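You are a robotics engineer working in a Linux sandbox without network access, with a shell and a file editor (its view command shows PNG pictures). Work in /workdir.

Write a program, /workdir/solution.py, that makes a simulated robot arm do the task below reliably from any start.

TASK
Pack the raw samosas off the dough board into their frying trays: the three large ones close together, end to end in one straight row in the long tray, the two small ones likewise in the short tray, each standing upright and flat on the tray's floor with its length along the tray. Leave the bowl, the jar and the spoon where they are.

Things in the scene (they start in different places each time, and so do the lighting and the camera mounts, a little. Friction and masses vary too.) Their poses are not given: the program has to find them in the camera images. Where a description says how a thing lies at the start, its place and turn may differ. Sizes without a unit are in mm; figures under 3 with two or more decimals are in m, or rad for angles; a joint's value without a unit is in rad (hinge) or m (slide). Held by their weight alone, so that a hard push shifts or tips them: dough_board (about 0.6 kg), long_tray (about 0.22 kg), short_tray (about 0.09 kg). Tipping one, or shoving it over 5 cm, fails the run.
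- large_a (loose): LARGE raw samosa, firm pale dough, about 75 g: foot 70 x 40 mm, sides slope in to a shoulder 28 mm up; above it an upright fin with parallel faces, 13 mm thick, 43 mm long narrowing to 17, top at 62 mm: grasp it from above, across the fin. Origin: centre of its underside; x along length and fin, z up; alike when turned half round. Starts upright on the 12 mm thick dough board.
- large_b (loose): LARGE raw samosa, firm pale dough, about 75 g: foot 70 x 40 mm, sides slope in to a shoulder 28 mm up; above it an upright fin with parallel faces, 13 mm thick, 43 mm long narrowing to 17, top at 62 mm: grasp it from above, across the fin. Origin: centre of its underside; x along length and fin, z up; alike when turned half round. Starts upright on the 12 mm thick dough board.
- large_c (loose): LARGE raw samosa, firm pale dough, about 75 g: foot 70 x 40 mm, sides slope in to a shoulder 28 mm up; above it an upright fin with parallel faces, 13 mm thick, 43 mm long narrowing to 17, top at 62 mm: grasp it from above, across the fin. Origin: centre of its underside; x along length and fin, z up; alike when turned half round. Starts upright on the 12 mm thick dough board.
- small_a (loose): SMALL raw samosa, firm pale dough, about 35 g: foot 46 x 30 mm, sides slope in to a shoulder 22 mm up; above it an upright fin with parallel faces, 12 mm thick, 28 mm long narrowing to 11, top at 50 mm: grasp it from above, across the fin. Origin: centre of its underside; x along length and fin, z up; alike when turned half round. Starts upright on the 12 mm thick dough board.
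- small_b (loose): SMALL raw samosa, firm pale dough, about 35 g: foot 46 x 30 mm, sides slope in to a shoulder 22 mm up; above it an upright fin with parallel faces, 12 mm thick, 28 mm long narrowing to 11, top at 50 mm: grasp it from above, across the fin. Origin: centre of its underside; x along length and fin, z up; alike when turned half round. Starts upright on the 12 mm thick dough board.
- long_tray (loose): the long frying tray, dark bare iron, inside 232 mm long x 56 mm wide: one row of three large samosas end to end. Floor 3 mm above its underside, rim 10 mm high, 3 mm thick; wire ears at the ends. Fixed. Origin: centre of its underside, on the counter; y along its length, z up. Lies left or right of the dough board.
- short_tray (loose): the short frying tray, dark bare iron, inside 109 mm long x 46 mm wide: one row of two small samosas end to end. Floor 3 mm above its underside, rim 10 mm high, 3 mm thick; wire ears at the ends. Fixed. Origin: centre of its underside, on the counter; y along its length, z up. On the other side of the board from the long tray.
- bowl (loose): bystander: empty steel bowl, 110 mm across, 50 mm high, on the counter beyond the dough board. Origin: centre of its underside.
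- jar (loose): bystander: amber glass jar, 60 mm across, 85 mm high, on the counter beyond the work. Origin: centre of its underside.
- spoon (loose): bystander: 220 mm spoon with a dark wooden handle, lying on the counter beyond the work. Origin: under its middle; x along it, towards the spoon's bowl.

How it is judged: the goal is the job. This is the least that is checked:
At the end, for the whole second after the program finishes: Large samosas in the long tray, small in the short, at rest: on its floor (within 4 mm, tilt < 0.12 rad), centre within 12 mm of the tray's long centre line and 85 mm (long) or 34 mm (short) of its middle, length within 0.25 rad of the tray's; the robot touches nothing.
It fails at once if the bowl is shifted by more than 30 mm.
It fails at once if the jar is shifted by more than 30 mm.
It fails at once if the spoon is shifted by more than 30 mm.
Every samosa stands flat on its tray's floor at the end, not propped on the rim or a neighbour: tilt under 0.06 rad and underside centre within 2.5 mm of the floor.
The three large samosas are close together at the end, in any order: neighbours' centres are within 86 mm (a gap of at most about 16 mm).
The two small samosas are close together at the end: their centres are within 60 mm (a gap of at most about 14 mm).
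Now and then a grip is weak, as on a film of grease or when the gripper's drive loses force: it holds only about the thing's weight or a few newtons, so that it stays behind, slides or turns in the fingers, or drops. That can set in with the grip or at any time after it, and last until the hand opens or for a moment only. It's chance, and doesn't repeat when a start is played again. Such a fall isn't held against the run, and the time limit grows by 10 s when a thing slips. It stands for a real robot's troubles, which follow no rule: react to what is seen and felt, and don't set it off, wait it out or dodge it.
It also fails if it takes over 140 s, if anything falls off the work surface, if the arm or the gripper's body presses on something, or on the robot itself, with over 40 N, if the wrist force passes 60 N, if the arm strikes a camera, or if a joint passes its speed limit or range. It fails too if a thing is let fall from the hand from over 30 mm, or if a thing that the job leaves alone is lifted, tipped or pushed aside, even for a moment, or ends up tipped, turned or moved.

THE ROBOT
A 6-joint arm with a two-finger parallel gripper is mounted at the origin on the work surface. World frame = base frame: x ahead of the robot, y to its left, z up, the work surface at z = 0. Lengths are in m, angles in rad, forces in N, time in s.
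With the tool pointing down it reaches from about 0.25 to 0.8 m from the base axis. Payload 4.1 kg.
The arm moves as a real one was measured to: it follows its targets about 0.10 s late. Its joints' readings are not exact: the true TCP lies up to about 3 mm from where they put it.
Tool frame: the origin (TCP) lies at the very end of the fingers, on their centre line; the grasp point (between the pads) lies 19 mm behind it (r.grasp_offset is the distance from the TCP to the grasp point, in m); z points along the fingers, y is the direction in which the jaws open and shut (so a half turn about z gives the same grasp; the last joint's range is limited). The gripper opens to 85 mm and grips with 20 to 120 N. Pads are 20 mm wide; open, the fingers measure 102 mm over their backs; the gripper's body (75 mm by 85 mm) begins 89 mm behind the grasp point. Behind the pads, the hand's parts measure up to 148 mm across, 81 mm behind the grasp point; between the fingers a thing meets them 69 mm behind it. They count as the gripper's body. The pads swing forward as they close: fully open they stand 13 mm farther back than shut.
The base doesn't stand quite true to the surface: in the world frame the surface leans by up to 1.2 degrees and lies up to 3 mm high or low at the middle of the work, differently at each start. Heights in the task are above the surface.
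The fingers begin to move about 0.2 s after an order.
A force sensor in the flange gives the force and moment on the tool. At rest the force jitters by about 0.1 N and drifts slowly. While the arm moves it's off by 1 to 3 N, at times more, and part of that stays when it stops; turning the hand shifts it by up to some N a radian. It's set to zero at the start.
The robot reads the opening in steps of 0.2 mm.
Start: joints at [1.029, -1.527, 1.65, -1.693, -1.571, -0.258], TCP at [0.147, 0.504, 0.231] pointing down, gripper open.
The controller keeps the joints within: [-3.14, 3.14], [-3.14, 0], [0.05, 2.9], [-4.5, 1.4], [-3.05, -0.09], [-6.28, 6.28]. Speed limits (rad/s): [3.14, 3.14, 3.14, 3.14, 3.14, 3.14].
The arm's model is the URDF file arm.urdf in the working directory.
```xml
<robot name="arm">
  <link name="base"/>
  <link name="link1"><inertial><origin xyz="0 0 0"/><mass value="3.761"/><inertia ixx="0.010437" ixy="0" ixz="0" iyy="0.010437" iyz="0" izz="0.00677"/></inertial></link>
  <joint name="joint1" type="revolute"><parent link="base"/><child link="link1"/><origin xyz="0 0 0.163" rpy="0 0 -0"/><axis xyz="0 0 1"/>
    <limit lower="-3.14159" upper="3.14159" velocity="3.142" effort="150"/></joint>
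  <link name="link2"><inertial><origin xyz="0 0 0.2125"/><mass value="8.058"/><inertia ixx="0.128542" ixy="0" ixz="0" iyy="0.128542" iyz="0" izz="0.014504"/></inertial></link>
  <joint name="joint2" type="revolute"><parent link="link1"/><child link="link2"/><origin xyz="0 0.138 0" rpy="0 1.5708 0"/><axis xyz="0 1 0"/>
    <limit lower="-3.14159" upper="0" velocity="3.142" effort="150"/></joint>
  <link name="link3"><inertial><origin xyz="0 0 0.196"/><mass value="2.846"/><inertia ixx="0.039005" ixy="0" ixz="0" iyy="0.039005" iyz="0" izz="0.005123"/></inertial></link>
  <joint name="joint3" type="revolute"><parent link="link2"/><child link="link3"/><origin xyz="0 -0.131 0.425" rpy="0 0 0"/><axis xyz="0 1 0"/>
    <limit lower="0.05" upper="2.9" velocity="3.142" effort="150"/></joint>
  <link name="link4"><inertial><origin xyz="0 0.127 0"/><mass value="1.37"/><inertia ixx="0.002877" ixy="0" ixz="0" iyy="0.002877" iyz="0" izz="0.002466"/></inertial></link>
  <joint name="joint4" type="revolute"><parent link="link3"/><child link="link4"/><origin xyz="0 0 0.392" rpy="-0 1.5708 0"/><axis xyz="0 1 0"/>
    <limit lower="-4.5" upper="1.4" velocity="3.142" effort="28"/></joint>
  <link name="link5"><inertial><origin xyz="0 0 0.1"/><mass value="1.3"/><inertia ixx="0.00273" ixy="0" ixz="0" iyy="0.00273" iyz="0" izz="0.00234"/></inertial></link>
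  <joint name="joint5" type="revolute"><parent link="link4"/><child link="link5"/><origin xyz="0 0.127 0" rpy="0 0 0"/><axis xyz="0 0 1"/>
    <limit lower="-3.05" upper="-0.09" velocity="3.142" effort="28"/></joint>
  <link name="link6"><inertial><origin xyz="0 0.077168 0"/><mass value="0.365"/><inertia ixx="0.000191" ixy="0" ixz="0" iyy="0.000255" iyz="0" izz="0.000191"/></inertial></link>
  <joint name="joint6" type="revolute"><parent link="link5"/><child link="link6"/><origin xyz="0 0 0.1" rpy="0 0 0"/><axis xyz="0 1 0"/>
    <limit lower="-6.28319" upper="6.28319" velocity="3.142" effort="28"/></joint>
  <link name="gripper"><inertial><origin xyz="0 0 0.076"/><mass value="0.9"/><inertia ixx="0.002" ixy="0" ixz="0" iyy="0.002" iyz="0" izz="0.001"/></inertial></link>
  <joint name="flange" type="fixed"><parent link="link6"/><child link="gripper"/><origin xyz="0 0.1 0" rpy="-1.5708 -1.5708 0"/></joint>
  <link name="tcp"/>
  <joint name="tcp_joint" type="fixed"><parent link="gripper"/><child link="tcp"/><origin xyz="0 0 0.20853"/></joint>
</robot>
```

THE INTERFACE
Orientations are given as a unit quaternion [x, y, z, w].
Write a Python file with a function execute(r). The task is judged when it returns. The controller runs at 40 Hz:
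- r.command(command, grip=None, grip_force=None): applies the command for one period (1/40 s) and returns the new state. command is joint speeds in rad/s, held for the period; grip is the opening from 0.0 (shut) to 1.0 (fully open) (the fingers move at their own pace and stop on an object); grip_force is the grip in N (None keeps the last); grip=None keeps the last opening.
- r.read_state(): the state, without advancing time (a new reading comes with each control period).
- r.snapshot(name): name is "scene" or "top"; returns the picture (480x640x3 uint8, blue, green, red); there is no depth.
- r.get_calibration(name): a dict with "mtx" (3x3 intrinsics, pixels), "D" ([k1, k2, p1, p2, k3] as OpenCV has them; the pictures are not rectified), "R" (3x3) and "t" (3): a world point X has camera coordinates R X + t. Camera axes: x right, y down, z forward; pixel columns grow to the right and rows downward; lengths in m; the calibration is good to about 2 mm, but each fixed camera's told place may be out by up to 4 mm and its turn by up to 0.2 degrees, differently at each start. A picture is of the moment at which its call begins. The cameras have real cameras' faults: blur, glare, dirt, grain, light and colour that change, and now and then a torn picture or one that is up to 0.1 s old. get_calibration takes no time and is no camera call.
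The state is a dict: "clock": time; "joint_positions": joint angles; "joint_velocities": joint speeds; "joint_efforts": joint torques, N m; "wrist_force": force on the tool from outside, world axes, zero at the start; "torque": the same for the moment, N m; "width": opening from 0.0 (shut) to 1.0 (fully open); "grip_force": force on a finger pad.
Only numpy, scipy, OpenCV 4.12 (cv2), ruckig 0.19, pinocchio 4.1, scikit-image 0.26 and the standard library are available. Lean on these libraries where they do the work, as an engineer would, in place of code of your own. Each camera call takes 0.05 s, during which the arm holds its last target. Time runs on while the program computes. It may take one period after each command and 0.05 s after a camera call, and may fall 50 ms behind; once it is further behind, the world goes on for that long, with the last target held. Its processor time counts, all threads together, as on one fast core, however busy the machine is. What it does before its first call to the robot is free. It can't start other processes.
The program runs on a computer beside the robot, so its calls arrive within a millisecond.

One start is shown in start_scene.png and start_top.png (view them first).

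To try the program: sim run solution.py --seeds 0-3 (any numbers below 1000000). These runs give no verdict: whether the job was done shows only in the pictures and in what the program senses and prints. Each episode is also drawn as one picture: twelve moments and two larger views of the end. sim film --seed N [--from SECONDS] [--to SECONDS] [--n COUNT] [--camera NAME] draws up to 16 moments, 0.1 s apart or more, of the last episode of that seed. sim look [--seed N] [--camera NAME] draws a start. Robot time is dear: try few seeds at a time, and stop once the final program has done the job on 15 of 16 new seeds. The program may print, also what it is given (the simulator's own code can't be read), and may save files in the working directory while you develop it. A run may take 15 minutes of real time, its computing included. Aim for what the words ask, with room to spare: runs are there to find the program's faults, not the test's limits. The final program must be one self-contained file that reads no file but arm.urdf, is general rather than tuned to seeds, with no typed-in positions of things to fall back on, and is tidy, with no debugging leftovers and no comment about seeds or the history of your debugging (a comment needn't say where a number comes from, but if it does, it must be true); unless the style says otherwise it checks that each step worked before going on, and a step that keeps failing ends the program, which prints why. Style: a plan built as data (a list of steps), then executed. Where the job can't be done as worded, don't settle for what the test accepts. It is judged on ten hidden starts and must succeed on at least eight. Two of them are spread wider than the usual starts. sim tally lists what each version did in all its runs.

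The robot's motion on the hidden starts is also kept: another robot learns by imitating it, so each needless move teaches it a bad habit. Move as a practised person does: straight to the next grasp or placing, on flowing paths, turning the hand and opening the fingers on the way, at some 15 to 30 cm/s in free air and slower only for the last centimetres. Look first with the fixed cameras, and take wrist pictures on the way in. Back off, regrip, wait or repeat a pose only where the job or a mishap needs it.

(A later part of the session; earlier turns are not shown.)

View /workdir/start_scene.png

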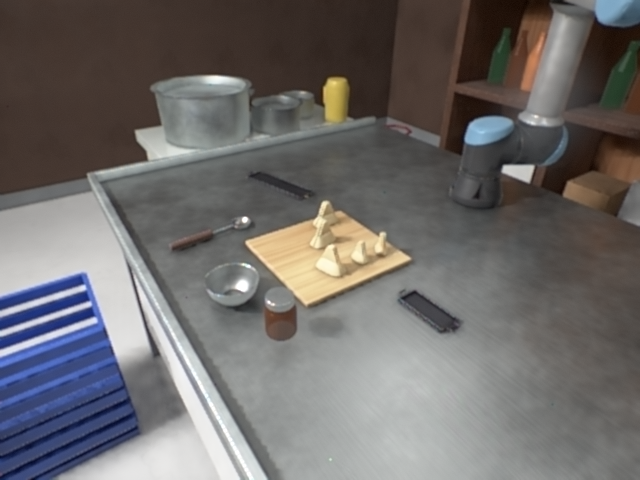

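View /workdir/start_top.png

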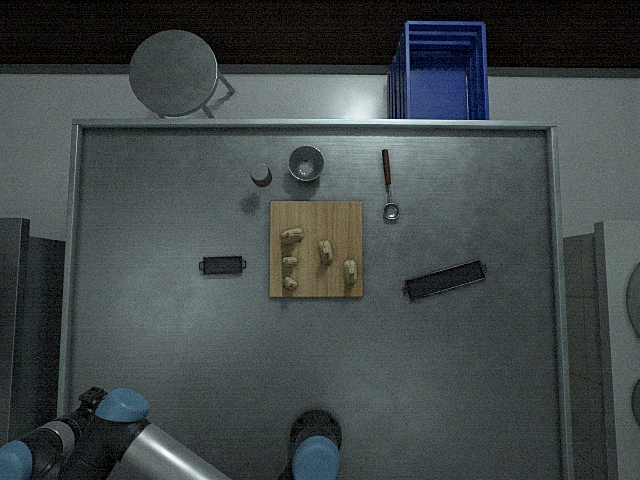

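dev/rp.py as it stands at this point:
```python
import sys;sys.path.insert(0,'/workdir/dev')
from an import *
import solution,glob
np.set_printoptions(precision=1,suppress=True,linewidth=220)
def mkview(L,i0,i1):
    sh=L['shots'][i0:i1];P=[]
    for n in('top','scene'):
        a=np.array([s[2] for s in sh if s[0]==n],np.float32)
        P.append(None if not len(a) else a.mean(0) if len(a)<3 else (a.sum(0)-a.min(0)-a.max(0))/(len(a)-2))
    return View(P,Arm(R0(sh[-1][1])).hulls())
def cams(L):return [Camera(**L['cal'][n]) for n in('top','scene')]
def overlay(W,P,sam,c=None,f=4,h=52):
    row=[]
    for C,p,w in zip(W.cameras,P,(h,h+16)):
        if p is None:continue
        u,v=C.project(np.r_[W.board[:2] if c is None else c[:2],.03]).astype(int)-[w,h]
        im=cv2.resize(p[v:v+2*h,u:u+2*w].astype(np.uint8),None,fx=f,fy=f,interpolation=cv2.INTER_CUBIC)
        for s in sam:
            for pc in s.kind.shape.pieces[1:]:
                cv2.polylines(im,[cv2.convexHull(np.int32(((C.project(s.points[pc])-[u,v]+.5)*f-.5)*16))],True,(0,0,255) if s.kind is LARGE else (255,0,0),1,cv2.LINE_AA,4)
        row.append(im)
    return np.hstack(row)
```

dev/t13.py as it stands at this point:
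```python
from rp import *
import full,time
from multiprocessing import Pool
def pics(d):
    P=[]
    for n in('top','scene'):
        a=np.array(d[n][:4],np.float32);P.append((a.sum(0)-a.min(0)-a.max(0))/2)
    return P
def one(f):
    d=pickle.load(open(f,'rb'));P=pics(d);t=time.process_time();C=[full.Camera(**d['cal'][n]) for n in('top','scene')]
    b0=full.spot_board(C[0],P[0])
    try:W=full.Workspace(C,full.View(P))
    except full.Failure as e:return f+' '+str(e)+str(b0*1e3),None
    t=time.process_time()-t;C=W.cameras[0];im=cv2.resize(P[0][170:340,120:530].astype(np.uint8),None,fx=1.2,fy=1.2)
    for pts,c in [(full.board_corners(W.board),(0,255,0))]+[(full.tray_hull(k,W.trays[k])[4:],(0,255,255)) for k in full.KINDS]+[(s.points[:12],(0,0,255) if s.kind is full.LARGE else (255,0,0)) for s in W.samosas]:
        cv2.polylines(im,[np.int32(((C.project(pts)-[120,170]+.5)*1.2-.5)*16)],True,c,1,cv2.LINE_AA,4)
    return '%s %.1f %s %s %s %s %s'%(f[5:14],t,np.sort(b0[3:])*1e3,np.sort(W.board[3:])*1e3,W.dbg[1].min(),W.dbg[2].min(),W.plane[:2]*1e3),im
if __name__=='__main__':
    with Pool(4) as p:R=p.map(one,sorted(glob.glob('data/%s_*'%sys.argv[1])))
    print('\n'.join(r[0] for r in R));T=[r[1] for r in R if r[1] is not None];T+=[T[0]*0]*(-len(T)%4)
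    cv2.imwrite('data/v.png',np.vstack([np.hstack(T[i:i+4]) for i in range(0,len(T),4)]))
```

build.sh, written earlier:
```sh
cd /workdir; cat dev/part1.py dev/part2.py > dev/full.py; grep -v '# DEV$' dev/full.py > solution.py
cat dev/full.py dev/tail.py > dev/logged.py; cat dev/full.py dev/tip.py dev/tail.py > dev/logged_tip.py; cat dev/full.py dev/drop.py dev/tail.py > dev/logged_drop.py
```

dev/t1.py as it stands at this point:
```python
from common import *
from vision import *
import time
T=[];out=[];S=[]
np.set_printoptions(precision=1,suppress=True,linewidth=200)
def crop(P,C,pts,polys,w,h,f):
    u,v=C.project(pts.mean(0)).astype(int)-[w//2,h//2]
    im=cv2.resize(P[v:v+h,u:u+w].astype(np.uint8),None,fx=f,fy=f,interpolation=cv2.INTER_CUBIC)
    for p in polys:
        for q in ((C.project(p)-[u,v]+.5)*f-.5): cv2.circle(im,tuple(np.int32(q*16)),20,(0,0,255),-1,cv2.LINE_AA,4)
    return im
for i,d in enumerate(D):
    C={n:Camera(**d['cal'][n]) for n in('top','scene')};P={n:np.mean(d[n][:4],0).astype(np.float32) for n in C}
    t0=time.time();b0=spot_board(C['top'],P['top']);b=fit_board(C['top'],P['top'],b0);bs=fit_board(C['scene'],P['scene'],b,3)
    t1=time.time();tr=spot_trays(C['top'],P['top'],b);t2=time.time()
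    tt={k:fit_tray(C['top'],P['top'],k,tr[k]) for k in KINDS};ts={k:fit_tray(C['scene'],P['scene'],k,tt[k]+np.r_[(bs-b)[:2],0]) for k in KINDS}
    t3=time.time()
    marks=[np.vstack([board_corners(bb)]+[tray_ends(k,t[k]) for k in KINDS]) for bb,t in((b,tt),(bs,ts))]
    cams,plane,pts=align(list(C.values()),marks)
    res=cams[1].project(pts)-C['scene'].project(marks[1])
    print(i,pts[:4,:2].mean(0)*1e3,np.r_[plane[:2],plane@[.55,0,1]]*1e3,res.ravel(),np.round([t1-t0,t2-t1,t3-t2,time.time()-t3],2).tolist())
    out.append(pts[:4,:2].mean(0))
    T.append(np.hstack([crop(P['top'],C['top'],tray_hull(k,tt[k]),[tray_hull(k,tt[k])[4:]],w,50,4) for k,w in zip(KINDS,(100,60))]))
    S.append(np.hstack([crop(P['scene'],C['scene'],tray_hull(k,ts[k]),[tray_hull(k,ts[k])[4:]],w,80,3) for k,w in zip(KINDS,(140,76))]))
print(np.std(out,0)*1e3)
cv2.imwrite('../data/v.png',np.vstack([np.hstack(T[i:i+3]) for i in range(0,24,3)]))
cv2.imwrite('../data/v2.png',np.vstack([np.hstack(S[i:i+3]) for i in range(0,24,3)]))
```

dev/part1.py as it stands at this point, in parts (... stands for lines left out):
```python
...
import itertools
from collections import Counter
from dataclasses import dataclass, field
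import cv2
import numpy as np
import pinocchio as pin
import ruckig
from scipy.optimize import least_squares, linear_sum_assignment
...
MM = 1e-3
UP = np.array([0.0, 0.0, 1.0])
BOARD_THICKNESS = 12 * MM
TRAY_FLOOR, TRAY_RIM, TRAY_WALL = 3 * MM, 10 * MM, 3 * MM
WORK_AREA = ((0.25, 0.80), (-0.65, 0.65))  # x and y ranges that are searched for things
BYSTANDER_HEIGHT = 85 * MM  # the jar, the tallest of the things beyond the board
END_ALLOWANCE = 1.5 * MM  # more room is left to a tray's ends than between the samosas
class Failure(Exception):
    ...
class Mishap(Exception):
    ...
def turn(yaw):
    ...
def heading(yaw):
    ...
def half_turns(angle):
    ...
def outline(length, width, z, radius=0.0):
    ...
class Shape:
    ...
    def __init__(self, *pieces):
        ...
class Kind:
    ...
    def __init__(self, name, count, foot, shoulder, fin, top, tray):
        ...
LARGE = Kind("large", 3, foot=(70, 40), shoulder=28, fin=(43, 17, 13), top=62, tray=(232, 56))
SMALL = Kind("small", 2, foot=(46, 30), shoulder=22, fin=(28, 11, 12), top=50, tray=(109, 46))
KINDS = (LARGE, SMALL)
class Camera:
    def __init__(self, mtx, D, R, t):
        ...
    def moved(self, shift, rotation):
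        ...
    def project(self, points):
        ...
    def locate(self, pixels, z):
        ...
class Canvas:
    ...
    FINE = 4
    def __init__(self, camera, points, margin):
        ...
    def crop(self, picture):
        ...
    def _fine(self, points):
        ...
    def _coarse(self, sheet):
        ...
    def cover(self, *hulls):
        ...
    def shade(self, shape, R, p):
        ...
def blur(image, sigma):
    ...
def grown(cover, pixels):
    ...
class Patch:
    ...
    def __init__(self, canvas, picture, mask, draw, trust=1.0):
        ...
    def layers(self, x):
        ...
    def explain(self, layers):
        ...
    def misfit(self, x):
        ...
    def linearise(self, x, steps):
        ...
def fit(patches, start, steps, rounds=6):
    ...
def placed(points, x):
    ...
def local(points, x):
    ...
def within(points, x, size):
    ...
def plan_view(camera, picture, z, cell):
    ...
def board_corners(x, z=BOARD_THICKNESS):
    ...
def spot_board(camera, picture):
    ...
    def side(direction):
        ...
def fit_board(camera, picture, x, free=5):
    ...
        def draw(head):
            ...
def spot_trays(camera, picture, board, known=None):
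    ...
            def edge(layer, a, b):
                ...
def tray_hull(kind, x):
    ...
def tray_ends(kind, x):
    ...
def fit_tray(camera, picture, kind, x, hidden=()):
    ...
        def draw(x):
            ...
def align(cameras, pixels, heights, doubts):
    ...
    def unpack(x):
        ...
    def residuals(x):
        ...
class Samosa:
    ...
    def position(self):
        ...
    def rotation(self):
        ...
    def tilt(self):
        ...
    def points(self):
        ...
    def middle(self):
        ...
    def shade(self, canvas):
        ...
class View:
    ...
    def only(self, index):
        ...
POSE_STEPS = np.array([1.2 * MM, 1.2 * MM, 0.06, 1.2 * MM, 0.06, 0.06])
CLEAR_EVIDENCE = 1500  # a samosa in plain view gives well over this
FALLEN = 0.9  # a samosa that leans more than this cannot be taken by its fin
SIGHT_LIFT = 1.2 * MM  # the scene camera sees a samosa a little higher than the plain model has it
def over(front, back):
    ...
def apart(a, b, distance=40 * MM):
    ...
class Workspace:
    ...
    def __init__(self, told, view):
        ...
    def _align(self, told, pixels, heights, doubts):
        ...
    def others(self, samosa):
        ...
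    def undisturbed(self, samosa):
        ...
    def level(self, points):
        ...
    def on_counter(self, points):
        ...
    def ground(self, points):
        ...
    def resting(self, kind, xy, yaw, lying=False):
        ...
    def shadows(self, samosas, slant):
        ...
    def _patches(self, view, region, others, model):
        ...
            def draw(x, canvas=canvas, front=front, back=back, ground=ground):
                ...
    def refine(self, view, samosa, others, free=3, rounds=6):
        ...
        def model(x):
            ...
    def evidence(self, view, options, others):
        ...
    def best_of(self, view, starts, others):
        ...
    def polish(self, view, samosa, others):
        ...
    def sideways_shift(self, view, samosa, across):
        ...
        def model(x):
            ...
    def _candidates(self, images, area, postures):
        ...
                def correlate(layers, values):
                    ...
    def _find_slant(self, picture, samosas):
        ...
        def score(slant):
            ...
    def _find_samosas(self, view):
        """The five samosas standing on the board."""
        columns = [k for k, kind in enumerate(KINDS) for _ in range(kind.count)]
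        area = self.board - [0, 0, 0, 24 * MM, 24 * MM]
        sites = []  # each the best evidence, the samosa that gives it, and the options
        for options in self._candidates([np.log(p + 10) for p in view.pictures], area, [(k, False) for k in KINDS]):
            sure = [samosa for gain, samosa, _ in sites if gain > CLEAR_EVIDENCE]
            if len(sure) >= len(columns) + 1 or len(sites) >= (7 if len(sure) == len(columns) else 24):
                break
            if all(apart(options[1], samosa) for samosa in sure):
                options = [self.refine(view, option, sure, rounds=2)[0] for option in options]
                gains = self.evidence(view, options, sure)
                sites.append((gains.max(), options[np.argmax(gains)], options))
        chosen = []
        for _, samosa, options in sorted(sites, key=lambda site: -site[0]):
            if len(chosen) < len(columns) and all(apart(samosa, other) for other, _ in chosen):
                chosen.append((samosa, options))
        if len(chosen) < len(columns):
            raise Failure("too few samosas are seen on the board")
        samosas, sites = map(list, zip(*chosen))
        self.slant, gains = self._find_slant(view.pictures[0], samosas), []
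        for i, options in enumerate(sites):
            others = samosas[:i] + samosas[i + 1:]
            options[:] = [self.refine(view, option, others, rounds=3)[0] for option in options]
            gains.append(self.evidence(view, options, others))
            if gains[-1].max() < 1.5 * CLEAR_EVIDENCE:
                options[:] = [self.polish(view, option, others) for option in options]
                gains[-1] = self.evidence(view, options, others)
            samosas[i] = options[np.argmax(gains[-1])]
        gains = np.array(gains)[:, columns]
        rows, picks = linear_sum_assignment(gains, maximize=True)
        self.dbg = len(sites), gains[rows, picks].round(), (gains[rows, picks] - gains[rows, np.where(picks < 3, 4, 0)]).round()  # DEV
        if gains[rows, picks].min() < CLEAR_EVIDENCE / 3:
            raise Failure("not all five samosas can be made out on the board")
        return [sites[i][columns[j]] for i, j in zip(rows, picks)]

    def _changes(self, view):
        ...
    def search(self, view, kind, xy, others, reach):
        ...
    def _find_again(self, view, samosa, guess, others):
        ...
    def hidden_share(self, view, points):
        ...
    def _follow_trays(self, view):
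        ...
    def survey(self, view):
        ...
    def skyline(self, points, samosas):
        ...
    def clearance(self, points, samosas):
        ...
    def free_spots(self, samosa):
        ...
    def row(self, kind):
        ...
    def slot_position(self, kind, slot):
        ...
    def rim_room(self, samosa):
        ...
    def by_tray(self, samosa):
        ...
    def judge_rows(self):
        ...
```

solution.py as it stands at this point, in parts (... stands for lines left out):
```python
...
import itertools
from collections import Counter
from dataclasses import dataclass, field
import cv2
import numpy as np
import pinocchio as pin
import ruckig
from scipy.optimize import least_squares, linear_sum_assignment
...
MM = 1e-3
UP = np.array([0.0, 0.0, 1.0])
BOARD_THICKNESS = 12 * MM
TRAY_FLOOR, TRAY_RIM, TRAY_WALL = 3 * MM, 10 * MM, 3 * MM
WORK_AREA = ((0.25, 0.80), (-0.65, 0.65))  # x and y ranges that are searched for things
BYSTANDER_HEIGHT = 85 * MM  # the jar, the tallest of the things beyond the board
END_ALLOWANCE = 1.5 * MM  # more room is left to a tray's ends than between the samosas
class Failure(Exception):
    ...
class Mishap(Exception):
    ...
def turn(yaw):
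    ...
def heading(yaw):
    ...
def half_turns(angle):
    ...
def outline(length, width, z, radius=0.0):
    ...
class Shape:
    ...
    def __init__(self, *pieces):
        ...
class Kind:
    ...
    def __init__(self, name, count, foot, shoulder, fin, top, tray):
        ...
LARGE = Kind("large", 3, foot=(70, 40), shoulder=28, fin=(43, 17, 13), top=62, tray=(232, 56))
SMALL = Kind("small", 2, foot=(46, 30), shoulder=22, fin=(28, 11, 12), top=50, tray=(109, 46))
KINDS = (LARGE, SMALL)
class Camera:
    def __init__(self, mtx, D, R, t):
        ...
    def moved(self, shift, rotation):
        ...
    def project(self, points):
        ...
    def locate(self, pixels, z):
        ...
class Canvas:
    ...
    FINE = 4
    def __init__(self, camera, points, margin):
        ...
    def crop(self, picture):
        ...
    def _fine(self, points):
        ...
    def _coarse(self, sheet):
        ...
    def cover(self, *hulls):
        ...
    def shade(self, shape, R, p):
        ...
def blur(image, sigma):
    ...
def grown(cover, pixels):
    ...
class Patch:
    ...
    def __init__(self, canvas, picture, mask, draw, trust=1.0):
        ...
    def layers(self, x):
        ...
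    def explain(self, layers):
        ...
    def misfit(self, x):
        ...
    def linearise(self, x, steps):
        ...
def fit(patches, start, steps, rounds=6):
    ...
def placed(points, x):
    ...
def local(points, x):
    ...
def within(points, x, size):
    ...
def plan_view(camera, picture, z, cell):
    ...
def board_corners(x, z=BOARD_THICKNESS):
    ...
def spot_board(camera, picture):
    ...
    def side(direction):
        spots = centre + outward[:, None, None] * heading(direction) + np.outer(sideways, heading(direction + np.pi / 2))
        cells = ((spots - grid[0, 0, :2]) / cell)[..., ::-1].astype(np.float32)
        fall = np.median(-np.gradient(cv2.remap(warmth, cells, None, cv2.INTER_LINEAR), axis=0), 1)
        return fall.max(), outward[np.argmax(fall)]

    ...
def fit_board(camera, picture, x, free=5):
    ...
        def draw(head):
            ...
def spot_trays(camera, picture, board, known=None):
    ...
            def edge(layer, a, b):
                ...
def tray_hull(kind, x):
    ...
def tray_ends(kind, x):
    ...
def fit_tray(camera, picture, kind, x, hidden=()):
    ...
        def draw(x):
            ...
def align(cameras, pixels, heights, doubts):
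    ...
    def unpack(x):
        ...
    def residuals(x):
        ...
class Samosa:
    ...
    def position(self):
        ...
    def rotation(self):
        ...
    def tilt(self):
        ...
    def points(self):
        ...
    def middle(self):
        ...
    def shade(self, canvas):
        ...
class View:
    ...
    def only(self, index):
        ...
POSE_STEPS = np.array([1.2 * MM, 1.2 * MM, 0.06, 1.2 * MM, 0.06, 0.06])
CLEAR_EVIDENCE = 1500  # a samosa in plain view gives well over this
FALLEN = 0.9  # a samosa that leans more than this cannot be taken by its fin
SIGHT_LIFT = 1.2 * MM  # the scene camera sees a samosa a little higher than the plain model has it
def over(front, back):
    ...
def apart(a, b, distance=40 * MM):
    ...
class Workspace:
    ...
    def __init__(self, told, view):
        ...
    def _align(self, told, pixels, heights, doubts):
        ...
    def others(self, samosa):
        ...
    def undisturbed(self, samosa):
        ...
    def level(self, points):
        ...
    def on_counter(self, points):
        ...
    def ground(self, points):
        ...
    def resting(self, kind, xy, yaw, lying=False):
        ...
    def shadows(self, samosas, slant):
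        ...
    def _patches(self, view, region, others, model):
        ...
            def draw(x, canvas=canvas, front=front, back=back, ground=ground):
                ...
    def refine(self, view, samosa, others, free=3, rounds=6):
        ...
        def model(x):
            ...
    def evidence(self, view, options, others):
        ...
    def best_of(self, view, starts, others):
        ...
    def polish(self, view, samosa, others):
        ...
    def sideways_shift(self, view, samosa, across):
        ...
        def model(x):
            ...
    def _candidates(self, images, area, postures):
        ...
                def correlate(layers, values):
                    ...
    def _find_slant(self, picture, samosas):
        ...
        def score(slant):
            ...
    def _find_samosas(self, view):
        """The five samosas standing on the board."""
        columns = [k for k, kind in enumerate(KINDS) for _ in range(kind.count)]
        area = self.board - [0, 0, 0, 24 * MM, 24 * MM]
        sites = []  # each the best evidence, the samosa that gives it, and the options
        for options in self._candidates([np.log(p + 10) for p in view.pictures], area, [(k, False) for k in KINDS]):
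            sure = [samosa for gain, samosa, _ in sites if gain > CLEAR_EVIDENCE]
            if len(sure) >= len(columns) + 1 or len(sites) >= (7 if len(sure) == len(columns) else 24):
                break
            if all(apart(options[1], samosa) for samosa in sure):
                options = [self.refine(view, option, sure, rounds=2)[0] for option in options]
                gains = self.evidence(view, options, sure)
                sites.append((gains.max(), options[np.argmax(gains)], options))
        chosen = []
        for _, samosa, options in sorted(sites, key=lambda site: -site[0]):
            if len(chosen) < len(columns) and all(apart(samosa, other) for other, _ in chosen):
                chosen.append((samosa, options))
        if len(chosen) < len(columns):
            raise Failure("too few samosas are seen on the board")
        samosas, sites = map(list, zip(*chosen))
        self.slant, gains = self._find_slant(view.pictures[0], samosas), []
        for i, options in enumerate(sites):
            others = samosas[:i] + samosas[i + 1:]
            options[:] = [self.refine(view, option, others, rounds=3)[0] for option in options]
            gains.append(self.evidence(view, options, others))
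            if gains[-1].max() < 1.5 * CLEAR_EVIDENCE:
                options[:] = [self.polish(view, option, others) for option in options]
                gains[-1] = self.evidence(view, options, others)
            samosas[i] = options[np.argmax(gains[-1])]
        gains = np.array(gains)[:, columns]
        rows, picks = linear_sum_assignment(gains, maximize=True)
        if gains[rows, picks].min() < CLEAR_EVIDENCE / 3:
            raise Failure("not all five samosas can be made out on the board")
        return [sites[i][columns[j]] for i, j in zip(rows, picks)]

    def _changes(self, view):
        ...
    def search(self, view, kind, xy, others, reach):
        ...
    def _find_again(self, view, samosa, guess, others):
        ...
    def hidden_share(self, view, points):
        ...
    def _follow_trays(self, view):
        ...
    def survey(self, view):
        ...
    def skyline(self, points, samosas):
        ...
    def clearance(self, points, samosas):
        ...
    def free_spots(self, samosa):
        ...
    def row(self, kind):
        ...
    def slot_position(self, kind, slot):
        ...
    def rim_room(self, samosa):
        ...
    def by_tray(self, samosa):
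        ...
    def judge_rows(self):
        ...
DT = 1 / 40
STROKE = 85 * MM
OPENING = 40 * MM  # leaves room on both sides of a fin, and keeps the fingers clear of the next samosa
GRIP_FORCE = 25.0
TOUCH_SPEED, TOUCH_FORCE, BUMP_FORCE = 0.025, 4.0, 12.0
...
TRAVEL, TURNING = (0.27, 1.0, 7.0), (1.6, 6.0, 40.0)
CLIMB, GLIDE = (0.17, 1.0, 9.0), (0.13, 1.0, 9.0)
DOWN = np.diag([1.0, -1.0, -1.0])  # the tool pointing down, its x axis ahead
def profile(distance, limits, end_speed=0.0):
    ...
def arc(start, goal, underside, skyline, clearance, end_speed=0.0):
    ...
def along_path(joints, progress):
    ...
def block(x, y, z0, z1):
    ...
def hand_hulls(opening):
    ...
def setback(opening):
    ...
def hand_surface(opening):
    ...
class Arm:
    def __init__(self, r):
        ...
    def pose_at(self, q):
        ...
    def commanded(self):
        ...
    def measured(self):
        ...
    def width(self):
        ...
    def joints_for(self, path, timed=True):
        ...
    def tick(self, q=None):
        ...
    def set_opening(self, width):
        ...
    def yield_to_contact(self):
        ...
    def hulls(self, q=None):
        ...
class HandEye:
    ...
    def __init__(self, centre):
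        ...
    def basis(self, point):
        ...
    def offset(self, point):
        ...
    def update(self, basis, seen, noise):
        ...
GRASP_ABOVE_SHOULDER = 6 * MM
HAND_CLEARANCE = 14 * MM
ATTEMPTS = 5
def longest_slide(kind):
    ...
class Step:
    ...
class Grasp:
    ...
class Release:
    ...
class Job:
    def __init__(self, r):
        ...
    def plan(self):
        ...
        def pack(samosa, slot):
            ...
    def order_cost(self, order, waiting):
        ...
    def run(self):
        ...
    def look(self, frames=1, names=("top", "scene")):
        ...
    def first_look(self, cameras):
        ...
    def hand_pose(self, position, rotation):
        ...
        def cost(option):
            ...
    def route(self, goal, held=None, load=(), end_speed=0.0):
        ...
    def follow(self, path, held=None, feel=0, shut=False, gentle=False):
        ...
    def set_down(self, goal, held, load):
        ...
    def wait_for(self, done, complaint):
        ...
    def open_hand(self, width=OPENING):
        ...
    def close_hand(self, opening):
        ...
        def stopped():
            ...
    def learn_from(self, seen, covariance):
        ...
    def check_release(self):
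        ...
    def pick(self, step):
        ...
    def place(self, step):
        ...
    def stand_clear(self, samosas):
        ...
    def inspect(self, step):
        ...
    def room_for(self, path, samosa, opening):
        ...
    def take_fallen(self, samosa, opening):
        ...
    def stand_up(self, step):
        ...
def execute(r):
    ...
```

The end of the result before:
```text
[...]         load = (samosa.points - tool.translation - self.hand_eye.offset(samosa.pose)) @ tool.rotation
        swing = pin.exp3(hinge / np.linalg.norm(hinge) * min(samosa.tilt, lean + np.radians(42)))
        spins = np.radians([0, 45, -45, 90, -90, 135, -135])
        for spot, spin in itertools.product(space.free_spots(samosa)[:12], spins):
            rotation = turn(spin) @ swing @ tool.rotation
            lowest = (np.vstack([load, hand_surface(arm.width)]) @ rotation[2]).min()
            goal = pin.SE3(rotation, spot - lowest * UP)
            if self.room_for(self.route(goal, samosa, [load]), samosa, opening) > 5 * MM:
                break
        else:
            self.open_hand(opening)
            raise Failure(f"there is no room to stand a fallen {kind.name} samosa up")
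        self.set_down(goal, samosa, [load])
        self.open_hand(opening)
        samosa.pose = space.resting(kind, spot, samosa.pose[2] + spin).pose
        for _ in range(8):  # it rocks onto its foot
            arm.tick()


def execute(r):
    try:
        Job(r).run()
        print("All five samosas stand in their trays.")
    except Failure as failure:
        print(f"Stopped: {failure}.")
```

```bash
cd /workdir && sed -n '/    def resting/,/    def _find_slant/p' dev/part1.py; cat > dev/t15.py <<'E'
from rp import *
import full
from t13 import pics
d=pickle.load(open(glob.glob('data/%s*'%sys.argv[1])[0],'rb'));P=pics(d);C=[full.Camera(**d['cal'][n]) for n in('top','scene')]
W=full.Workspace(C,full.View(P));V=full.View(P);print(W.slant,W.dbg)
rows=[[],[]]
for s in W.samosas:
    o=W.others(s);opts=[W.polish(V,W.refine(V,W.resting(k,s.pose[:2],s.pose[2]),o)[0],o) for k in full.KINDS]
    print(s.kind.name,s.pose[:3].round(3),[x.pose[:3].round(3) for x in opts],[W.evidence(V.only(i),opts,o).round() for i in (0,1)])
    for i in (0,1):
        c=W.cameras[i].project(s.middle).round().astype(int);h=30
        im=cv2.resize(P[i][c[1]-h:c[1]+h,c[0]-h:c[0]+h].astype(np.uint8),None,fx=5,fy=5,interpolation=cv2.INTER_CUBIC);im2=im.copy()
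        for x,col in zip(opts,[(0,0,255),(255,0,0)]):
            cv2.polylines(im2,[cv2.convexHull(np.int32((W.cameras[i].project(x.points)-c+h+.5)*5))],True,col,1,cv2.LINE_AA)
        rows[i].append(np.vstack([im,im2]))
cv2.imwrite('data/v.png',np.vstack([np.hstack(r) for r in rows]))
E
OMP_NUM_THREADS=1 python dev/t15.py h_-0.00181
```

View /workdir/data/v.png

```text
    def resting(self, kind, xy, yaw, lying=False):
        """A samosa on the ground with its middle over xy, upright or on its side."""
        samosa = Samosa(kind, np.array([0, 0, yaw, 0, kind.lying_roll * lying, 0], float))
        samosa.pose[:2] = xy[:2] - samosa.middle[:2]
        samosa.pose[3] = self.ground(xy) - samosa.points[:, 2].min()
        return samosa

    # ------------------------------------------------------------ fitting a samosa

    def shadows(self, samosas, slant):
        """Hulls of the shadows, for light that moves by `slant` in x and y per unit of height."""
        hulls = []
        for samosa in samosas:
            points = samosa.points
            fall = points[:, 2:] - points[:, 2].min()
            hulls += [(points + fall * [*slant, -1])[piece] for piece in samosa.kind.shape.pieces]
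        return hulls

    def _patches(self, view, region, others, model):
        """One patch for each camera that can see the samosas in `region`.
        model(x) is the samosa to be fitted, or none if x is None; `others` stay as they are."""
        near = [s for s in others if np.linalg.norm(s.middle - region[0].middle) < 0.2]
        board = board_corners(self.board)
        fixtures = [board, np.vstack([board, board - BOARD_THICKNESS * UP])]
        fixtures += [tray_hull(kind, x) for kind, x in self.trays.items()]
        patches = []
        for camera, picture, trust in zip(self.cameras, view.pictures, (1.0, 0.5)):
            if picture is None:
                continue
            canvas = Canvas(camera, np.vstack([s.points for s in region]), 7)
            cover = sum(s.shade(canvas)[..., 0] for s in region)
            mask = grown(cover, 4) & ~grown(canvas.cover(*view.robot), 1)
            if (cover[mask] > 0.5).sum() < 40:
                continue
            front = back = np.zeros((*mask.shape, 4), np.float32)
            for other in sorted(near, key=lambda s: -np.linalg.norm(camera.centre - s.middle)):
                if np.linalg.norm(camera.centre - other.middle) < np.linalg.norm(camera.centre - region[0].middle):
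                    front = over(other.shade(canvas), front)
                else:
                    back = over(other.shade(canvas), back)
            ground = [c for c in (canvas.cover(self.on_counter(f)) for f in fixtures) if np.ptp(c[mask]) > 0]
            if self.slant is not None:
                ground.append(blur(canvas.cover(*self.shadows(near + region[:1], self.slant)), 1.0))

            def draw(x, canvas=canvas, front=front, back=back, ground=ground):
                dough = over(front, back if x is None else over(model(x).shade(canvas), back))
                return np.dstack([dough] + [layer * (1 - dough[..., 0]) for layer in ground])

            patches.append(Patch(canvas, picture, mask, draw, trust))
        return patches

    def refine(self, view, samosa, others, free=3, rounds=6):
        """Fits the first `free` parts of a samosa's pose; gives the fitted samosa and their covariance."""
        def model(x):
            return Samosa(samosa.kind, np.r_[x, samosa.pose[free:]])

        patches = self._patches(view, [samosa], others, model)
        if not patches:
            return model(samosa.pose[:free]), np.eye(free)
        x, covariance = fit(patches, samosa.pose[:free], POSE_STEPS[:free], rounds)
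        return model(x), covariance

    def evidence(self, view, options, others):
        """How much better each option explains the pictures than nothing there would."""
        patches = self._patches(view, options, others, lambda samosa: samosa)
        nothing = sum(patch.misfit(None) for patch in patches)
        return np.array([nothing - sum(patch.misfit(option) for patch in patches) for option in options])

    def best_of(self, view, starts, others):
        options = [self.refine(view, start, others, rounds=4)[0] for start in starts]
        return options[np.argmax(self.evidence(view, options, others))]

    def polish(self, view, samosa, others):
        """Fits a doubtful samosa afresh from several starts around it, and keeps the best."""
        nudges = [[*(9 * MM * heading(k * np.pi / 3)), 0.4 * (-1) ** k, 0, 0, 0] for k in range(6)]
        for _ in range(2):
            before = samosa
            samosa = self.best_of(view, [samosa] + [Samosa(samosa.kind, samosa.pose + n) for n in nudges], others)
            if not apart(samosa, before, 3 * MM):
                break
        return samosa

    def sideways_shift(self, view, samosa, across):
        """How far a samosa has slid along `across` since the first pictures, with the variance. Both
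        pictures are fitted on the same pixels, so that the model's faults cancel. None if it cannot be told."""
        if not self.undisturbed(samosa):
            return None
        yaw = samosa.pose[2] + half_turns(np.arctan2(across[1], across[0]) + np.pi / 2 - samosa.pose[2])

        def model(x):
            return Samosa(samosa.kind, np.r_[samosa.pose[:2] + x[0] * across, yaw + x[1], samosa.pose[3:]])

        fits = []
        for pictures in (view.pictures, self.first_view.only(1).pictures):
            patches = self._patches(View(pictures, view.robot), [samosa], self.others(samosa), model)
            if not patches:
                return None
            fits.append(fit(patches, [0.0, 0.0], POSE_STEPS[1:3], 5))
        return fits[0][0][0] - fits[1][0][0], fits[0][1][0, 0]

    # ------------------------------------------------------------ searching for samosas

    def _candidates(self, images, area, postures):
        """Template matching in both cameras over an area (x, y, yaw, length, width). A posture is
        (kind, lying). Yields sites, the most promising first, as the best samosa of each posture."""
        axes = [np.arange(-size / 2, size / 2, 4 * MM) for size in area[3:]]
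        grid = placed(np.stack(np.meshgrid(*axes, [0.0]), -1)[:, :, 0], area)
        grid[..., 2] = self.ground(grid)
        centre = np.r_[area[:2], self.ground(area)]
        yaws = [np.arange(16 if lying else 8) * np.pi / 8 for _, lying in postures]
        scores = [np.zeros((len(y), *grid.shape[:2])) for y in yaws]
        for camera, image in zip(self.cameras, images):
            window = Canvas(camera, grid.reshape(-1, 3), 40)
            image = blur(window.crop(image), 0.7)
            image -= image.mean((0, 1))
            products = (image[..., :, None] * image[..., None, :]).reshape(*image.shape[:2], 9)
            for (kind, lying), turns, score in zip(postures, yaws, scores):
                models = [self.resting(kind, centre, yaw, lying) for yaw in turns]
                canvas = Canvas(camera, np.vstack([model.points for model in models]), 3)
                templates = [blur(model.shade(canvas), 0.9) for model in models]
                around = grown(np.max(templates, 0)[..., 0], 2)
                where = camera.project(grid) - window.corner - (camera.project(centre) - canvas.corner)
                where = where.astype(np.float32)

                def correlate(layers, values):
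                    kernel = np.zeros(around.shape, np.float32)
                    kernel[around] = values
                    return cv2.remap(cv2.filter2D(layers, -1, kernel, anchor=(0, 0)), where, None, cv2.INTER_LINEAR)

                mean, square = (correlate(layers, 1 / around.sum()) for layers in (image, products))
                spread = square.reshape(*mean.shape, 3) - mean[..., :, None] * mean[..., None, :]
                spread += 0.003 ** 2 * np.eye(3) + 0.1 ** 2  # grain, and shadows, which dim all colours alike
                inverse = np.linalg.inv(around.sum() * spread)
                for j, template in enumerate(templates):
                    basis = np.linalg.qr(template[around] - template[around].mean(0))[0]
                    match = np.stack([correlate(image, column) for column in basis.T], -2)
                    score[j] += (match @ inverse * match).sum((-1, -2))
        best = np.concatenate(scores).max(0).astype(np.float32)
        peaks = best >= cv2.dilate(best, np.ones((5, 5), np.uint8))
        for peak in grid[peaks][np.argsort(-best[peaks])]:
            near, options = np.linalg.norm(grid - peak, axis=2) < 14 * MM, []
            for (kind, lying), turns, score in zip(postures, yaws, scores):
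                j, i = np.unravel_index(np.argmax(score[:, near]), (len(turns), near.sum()))
                options.append(self.resting(kind, grid[near][i], turns[j], lying))
            yield options

    def _find_slant(self, picture, samosas):
[-1.6  0.3] (5, array([4459., 3756., 3566., 2323., 2445.]), array([2694., 1941., 1162., -421.,  878.]))
large [ 0.5  0.  -0.1] [array([ 0.5,  0. , -0.1]), array([ 0.5,  0. , -0. ])] [array([1346., 1112.]), array([3117., 1647.])]
small [ 0.7 -0.1  1.4] [array([ 0.7, -0. ,  1.2]), array([ 0.7, -0.1,  1.4])] [array([1124.,  572.]), array([3252., 2688.])]
large [ 0.6 -0.1  1.5] [array([ 0.6, -0.1,  1.5]), array([ 0.6, -0.1,  1.8])] [array([767., 180.]), array([2987., 2382.])]
large [0.6 0.  1.4] [array([0.6, 0. , 1.4]), array([0.6, 0. , 1.8])] [array([ 678., 1027.]), array([1683., 2654.])]
small [0.6 0.1 0.8] [array([0.6, 0.1, 0.8]), array([0.6, 0.1, 0.8])] [array([761., 940.]), array([ 637., 1640.])]
```

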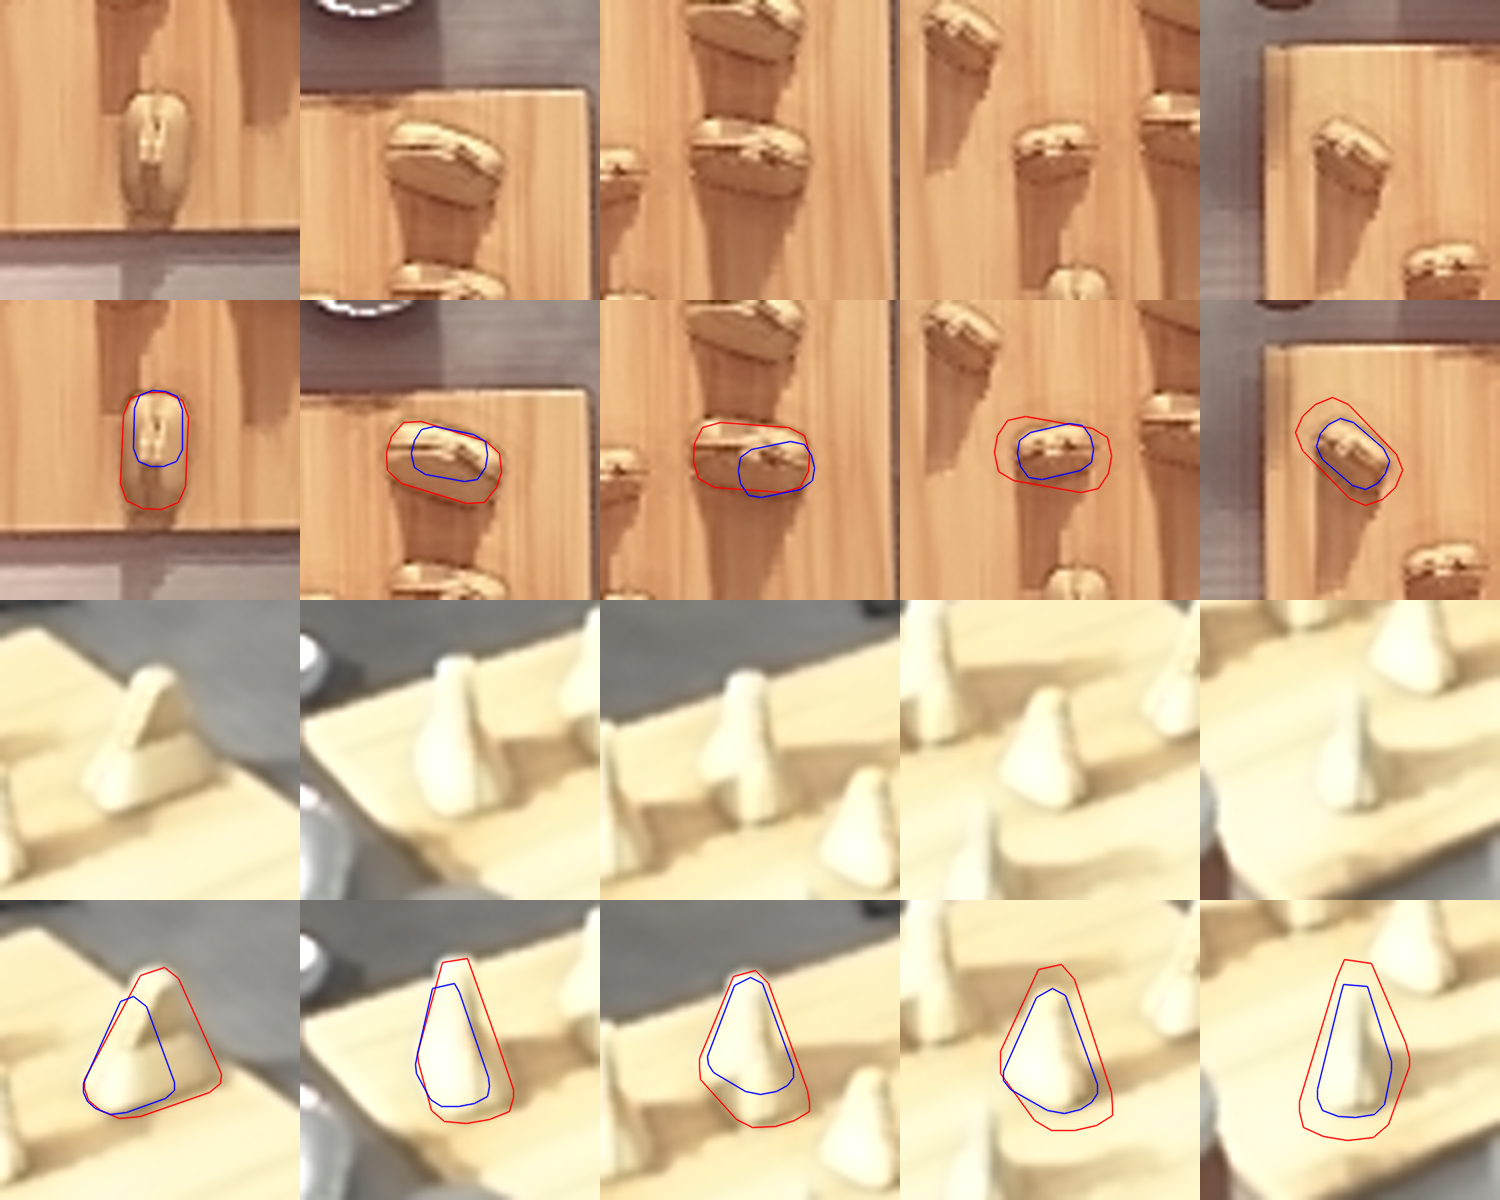

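```bash
cd /workdir && python - <<'E'
s=open('dev/part1.py').read()
old=s[s.index("        self.slant, gains = self._find_slant"):s.index("        self.dbg =")]
new='''        self.slant, gains = self._find_slant(view.pictures[0], samosas), np.zeros((len(sites), len(KINDS)))
        for thorough in (False, True):  # all are fitted with care unless the sizes come out at the right counts
            for i, options in enumerate(sites):
                others, lead = samosas[:i] + samosas[i + 1:], samosas[i]
                options[:] = [self.best_of(view, [o] + [Samosa(o.kind, lead.pose)] * (o.kind is not lead.kind), others)
                              for o in options]
                gains[i] = self.evidence(view, options, others)
                if thorough or gains[i].max() < 1.5 * CLEAR_EVIDENCE:
                    options[:] = [self.polish(view, option, others) for option in options]
                    gains[i] = self.evidence(view, options, others)
                samosas[i] = options[np.argmax(gains[i])]
                if __import__("os").environ.get("V"): print(thorough, gains[i], [(o.pose[:3] * 1e3).round() for o in options])  # DEV
            if sorted(gains.argmax(1)) == columns:
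                break
        gains = gains[:, columns]
        rows, picks = linear_sum_assignment(gains, maximize=True)
'''
s=s.replace(old,new)
s=s.replace('''        spots = centre + outward[:, None, None] * heading(direction) + np.outer(sideways, heading(direction + np.pi / 2))
''','''        out, across = heading(direction), heading(direction + np.pi / 2)
        spots = centre + outward[:, None, None] * out + sideways[:, None] * across
''')
open('dev/part1.py','w').write(s)
E
sh dev/build.sh; awk 'length>120' solution.py; export OMP_NUM_THREADS=1; V=1 python dev/t15.py h_-0.00181;  python dev/t13.py g; python dev/t13.py h
```

```text
False [4459.3 1772.2] [array([455.,  25., -44.]), array([454.,  23., -43.])]
False [3576.1 2955.7] [array([ 653.,  -50., 1316.]), array([ 656.,  -52., 1420.])]
False [3536.6 2469.1] [array([ 568.,  -52., 1487.]), array([ 567.,  -61., 2006.])]
False [2330.3 2766.1] [array([ 557.,   37., 1351.]), array([ 559.,   28., 2601.])]
False [1608.8 2478.6] [array([632.,  91., 785.]), array([631.,  89., 825.])]
[-1.6  0.3] (5, array([4459., 3576., 3537., 2766., 2479.]), array([2687.,  620., 1068.,  436.,  870.]))
large [ 0.5  0.  -0. ] [array([ 0.5,  0. , -0. ]), array([0.5, 0. , 0.1])] [array([1519., 1192.]), array([3276., 1787.])]
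large [ 0.7 -0.   1.3] [array([ 0.7, -0. ,  1.2]), array([ 0.7, -0. ,  1.3])] [array([1152.,  694.]), array([3250., 2684.])]
large [ 0.6 -0.1  1.5] [array([ 0.6, -0.1,  1.5]), array([ 0.6, -0.1,  2. ])] [array([750., 448.]), array([2952., 2289.])]
small [0.6 0.  2.4] [array([0.6, 0. , 2.3]), array([0.6, 0. , 1.9])] [array([ 984., 1155.]), array([ 700., 2536.])]
small [0.6 0.1 0.8] [array([0.6, 0.1, 0.7]), array([0.6, 0.1, 0.8])] [array([848., 982.]), array([ 648., 1631.])]
g_1799221 1.8 [283.1 294.4] [278.7 288.8] 2602.0 1359.0 [ 3.2 13.8]
g_1799221 2.0 [284.6 293.5] [278.1 287.1] 2660.0 651.0 [-11.5   3.7]
g_1799221 2.0 [283.1 294.4] [278.  288.1] 2717.0 1094.0 [5.3 0.7]
g_1799221 1.9 [280.9 294.4] [278.1 287.5] 3579.0 1848.0 [ 1.5 12.7]
g_1799221 2.0 [285.4 296.7] [278.3 288.5] 3145.0 1392.0 [-4.4 12.3]
g_1799221 1.8 [283.1 294.4] [278. 288.] 3187.0 1157.0 [-5.2  0.3]
g_1799221 1.9 [284.6 295.7] [279.  288.1] 3376.0 2458.0 [-2.2  2.3]
g_1799221 1.9 [284.6 295.7] [278.4 288.1] 4043.0 759.0 [ 7.2 -3.9]
g_1799221 2.0 [283.1 296.7] [278.4 288.2] 3084.0 1170.0 [6.4 9.3]
g_1799221 1.9 [282.3 293.5] [278.4 287.6] 3057.0 939.0 [-3.  -0.1]
g_1799221 1.9 [284.6 295.7] [278.  288.5] 3022.0 1357.0 [-6.5  7.4]
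g_1799221 1.9 [282.3 289. ] [277.7 286.8] 3150.0 755.0 [ 6.5 -6.1]
g_1799221 1.8 [280.1 293.5] [277.7 287.8] 2613.0 1211.0 [ 10.9 -10.2]
g_1799221 1.8 [282.3 293.5] [278.3 288.4] 3245.0 1253.0 [-2.6  3.7]
g_1799221 2.0 [282.3 295.7] [278.2 288.4] 3003.0 1919.0 [-2.6 -4.6]
g_1799221 2.0 [281.5 292.6] [277.1 286.9] 2717.0 1145.0 [ 5.4 18.4]
g_1799221 2.0 [286.8 295.7] [278.1 288.3] 2774.0 895.0 [ 5.2 -4.4]
g_1799221 2.0 [283.1 294.4] [278.2 288.4] 3320.0 1002.0 [3.8 4. ]
g_1799221 2.0 [282.3 295.7] [277.9 288.3] 3149.0 1847.0 [13.6 -0. ]
g_1799221 1.8 [282.3 291.3] [277.4 287.2] 2793.0 745.0 [8.9 7.8]
g_1799221 1.9 [282.3 295.7] [278.1 289.3] 2469.0 1253.0 [ 10.1 -14.6]
g_1799221 1.9 [284.6 295.7] [278.7 288.6] 3345.0 1225.0 [-8.5 -3.6]
g_1799221 2.7 [284.6 298. ] [277.4 286.4] 1167.0 1227.0 [ 1.7 -4.8]
g_1799221 1.8 [283.1 294.4] [278.6 288.6] 2857.0 1134.0 [0.7 0.9]
h_-0.0003 2.0 [284.6 295.7] [277.8 288.1] 3385.0 1412.0 [7.  7.2]
h_-0.0004 2.1 [285.4 287.6] [278.1 285.9] 3593.0 911.0 [  0.2 -17.3]
h_-0.0016 2.0 [282.3 293.5] [277.6 288. ] 2971.0 1453.0 [ 2.7 -1.5]
h_-0.0018 2.7 [286.8 300.7] [276.8 287.3] 2479.0 436.0 [6.9 5.3]
h_-0.0029 1.9 [286.8 295.7] [277.9 288.1] 3110.0 1200.0 [5.4 4.9]
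h_-0.0041 1.9 [285.4 298.9] [278.5 288.8] 2710.0 950.0 [ 1.1 -1. ]
h_-0.0045 2.0 [285.4 296.7] [278.8 288.2] 3792.0 1586.0 [-3.1  2.8]
h_-0.0048 2.2 [284.6 293.5] [277.4 287.4] 1853.0 660.0 [ 4.  -4.8]
h_-0.0079 1.9 [282.3 295.7] [277.6 287.3] 2423.0 818.0 [-6.  -4.4]
h_-0.0085 1.9 [286.1 295.3] [277.8 287.9] 2407.0 996.0 [-3.5 10.8]
h_-0.0086 2.3 [284.6 295.7] [278.5 288.9] 1793.0 879.0 [ 7.2 -2.8]
h_-0.0091 2.8 [282.3 295.7] [277.8 287.7] 2253.0 453.0 [  0.6 -11.9]
h_-0.0115 1.8 [287.6 296.7] [279.8 288.8] 3457.0 1358.0 [10.  12.6]
h_-0.0119 1.9 [284.6 293.5] [278.5 288.4] 3238.0 1134.0 [-5.1 13.2]
h_-0.0127 2.0 [281.5 294.8] [277.5 287.6] 3564.0 1858.0 [-8.3 -7.3]
h_-0.0138 1.9 [285.4 294.4] [277.8 287.9] 2937.0 1743.0 [3.9 0.8]
h_-0.0165 2.0 [282.3 293.5] [277.1 287.4] 1968.0 579.0 [4.4 5.9]
h_-0.0169 1.9 [279.3 292.6] [277.3 287.9] 2355.0 1194.0 [-6.3  3.8]
h_-0.0190 2.0 [282.3 295.7] [278.2 288.1] 3402.0 1458.0 [ 7.  -6.7]
h_-0.0196 1.9 [281.5 294.8] [277.8 287.9] 3535.0 1816.0 [-2.8 11.5]
h_-0.0197 2.0 [284.6 295.7] [278.3 288.5] 3196.0 789.0 [-2.4 -8. ]
h_-0.0201 1.8 [281.5 292.6] [276.4 286.1] 3571.0 1732.0 [-10.6   1.6]
h_-0.0218 2.1 [282.3 293.5] [278.2 288.6] 2143.0 446.0 [-8.4 -1.9]
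h_-0.0218 2.0 [280.1 293.5] [278.1 288.2] 3089.0 1947.0 [ 3.2 12.2]
h_-0.0226 2.0 [286.8 295.7] [277.1 287.6] 3652.0 358.0 [-6.2  0.1]
h_-0.0230 1.9 [282.3 295.7] [277.5 288.6] 2683.0 790.0 [6.1 5.9]
h_-0.0233 2.9 [280.9 294.4] [277.5 287.5] 1849.0 938.0 [5.6 7.9]
h_-0.0238 1.8 [284.6 293.5] [277.6 287.2] 3015.0 1064.0 [-5.7  2.4]
h_-0.0239 2.0 [283.7 292.6] [277.4 287.2] 2477.0 776.0 [ 8.8 -5.3]
h_-0.0254 2.2 [283.1 296.7] [277.5 287.8] 1843.0 378.0 [10.3 -9.1]
h_-0.0269 2.3 [284.6 295.7] [278.1 287.7] 2043.0 1131.0 [-7.2  9.3]
h_-0.0377 1.9 [283.7 292.6] [276.1 286.9] 3471.0 1705.0 [ -7.1 -11.6]
h_-0.0386 1.8 [282.3 293.5] [279.4 289. ] 3175.0 1277.0 [ 4.6 -0.7]
h_-0.0430 2.8 [287.6 296.7] [277.7 286.8] 1467.0 369.0 [ 5.8 -1.9]
h_0.00364 1.8 [282.3 293.5] [279.  288.3] 2758.0 998.0 [ 3.1 10.4]
h_0.00393 1.9 [284.6 293.5] [277.8 287.5] 2726.0 1236.0 [ 1.9 -4.9]
h_0.00412 1.9 [286.8 298. ] [279.2 288.4] 3955.0 1897.0 [ 4.6 -6.3]
h_0.00478 2.0 [282.3 293.5] [277.9 287.8] 2650.0 831.0 [-9.4  0.1]
h_0.00524 2.0 [282.3 298. ] [278.5 288.7] 2876.0 913.0 [ -2.1 -11.2]
h_0.00900 1.9 [284.6 295.7] [277.6 287.8] 2930.0 1180.0 [-4.3 -6.3]
h_0.01057 1.8 [285.4 296.7] [278.5 288.9] 3795.0 1548.0 [12.6 -6.4]
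h_0.01132 1.9 [279.3 290.4] [277.  286.8] 2815.0 946.0 [ -0.4 -13.6]
h_0.01473 2.0 [279.3 292.6] [276.2 286.9] 3125.0 1764.0 [ 7.3 -4.6]
h_0.01571 1.9 [279.3 292.6] [276.8 286.6] 3553.0 1748.0 [-0.1  5.4]
h_0.01581 1.8 [281.5 292.6] [277.1 287.6] 2292.0 897.0 [ 3.5 13.7]
h_0.01596 2.3 [284.6 295.7] [278.2 287.8] 1994.0 374.0 [-1.   0.2]
h_0.01962 1.8 [282.3 293.5] [277.8 287.5] 2573.0 1164.0 [-9.8 -1.5]
h_0.03014 1.8 [282.3 295.7] [277.5 287.7] 3717.0 1815.0 [-4.1  3.7]
```

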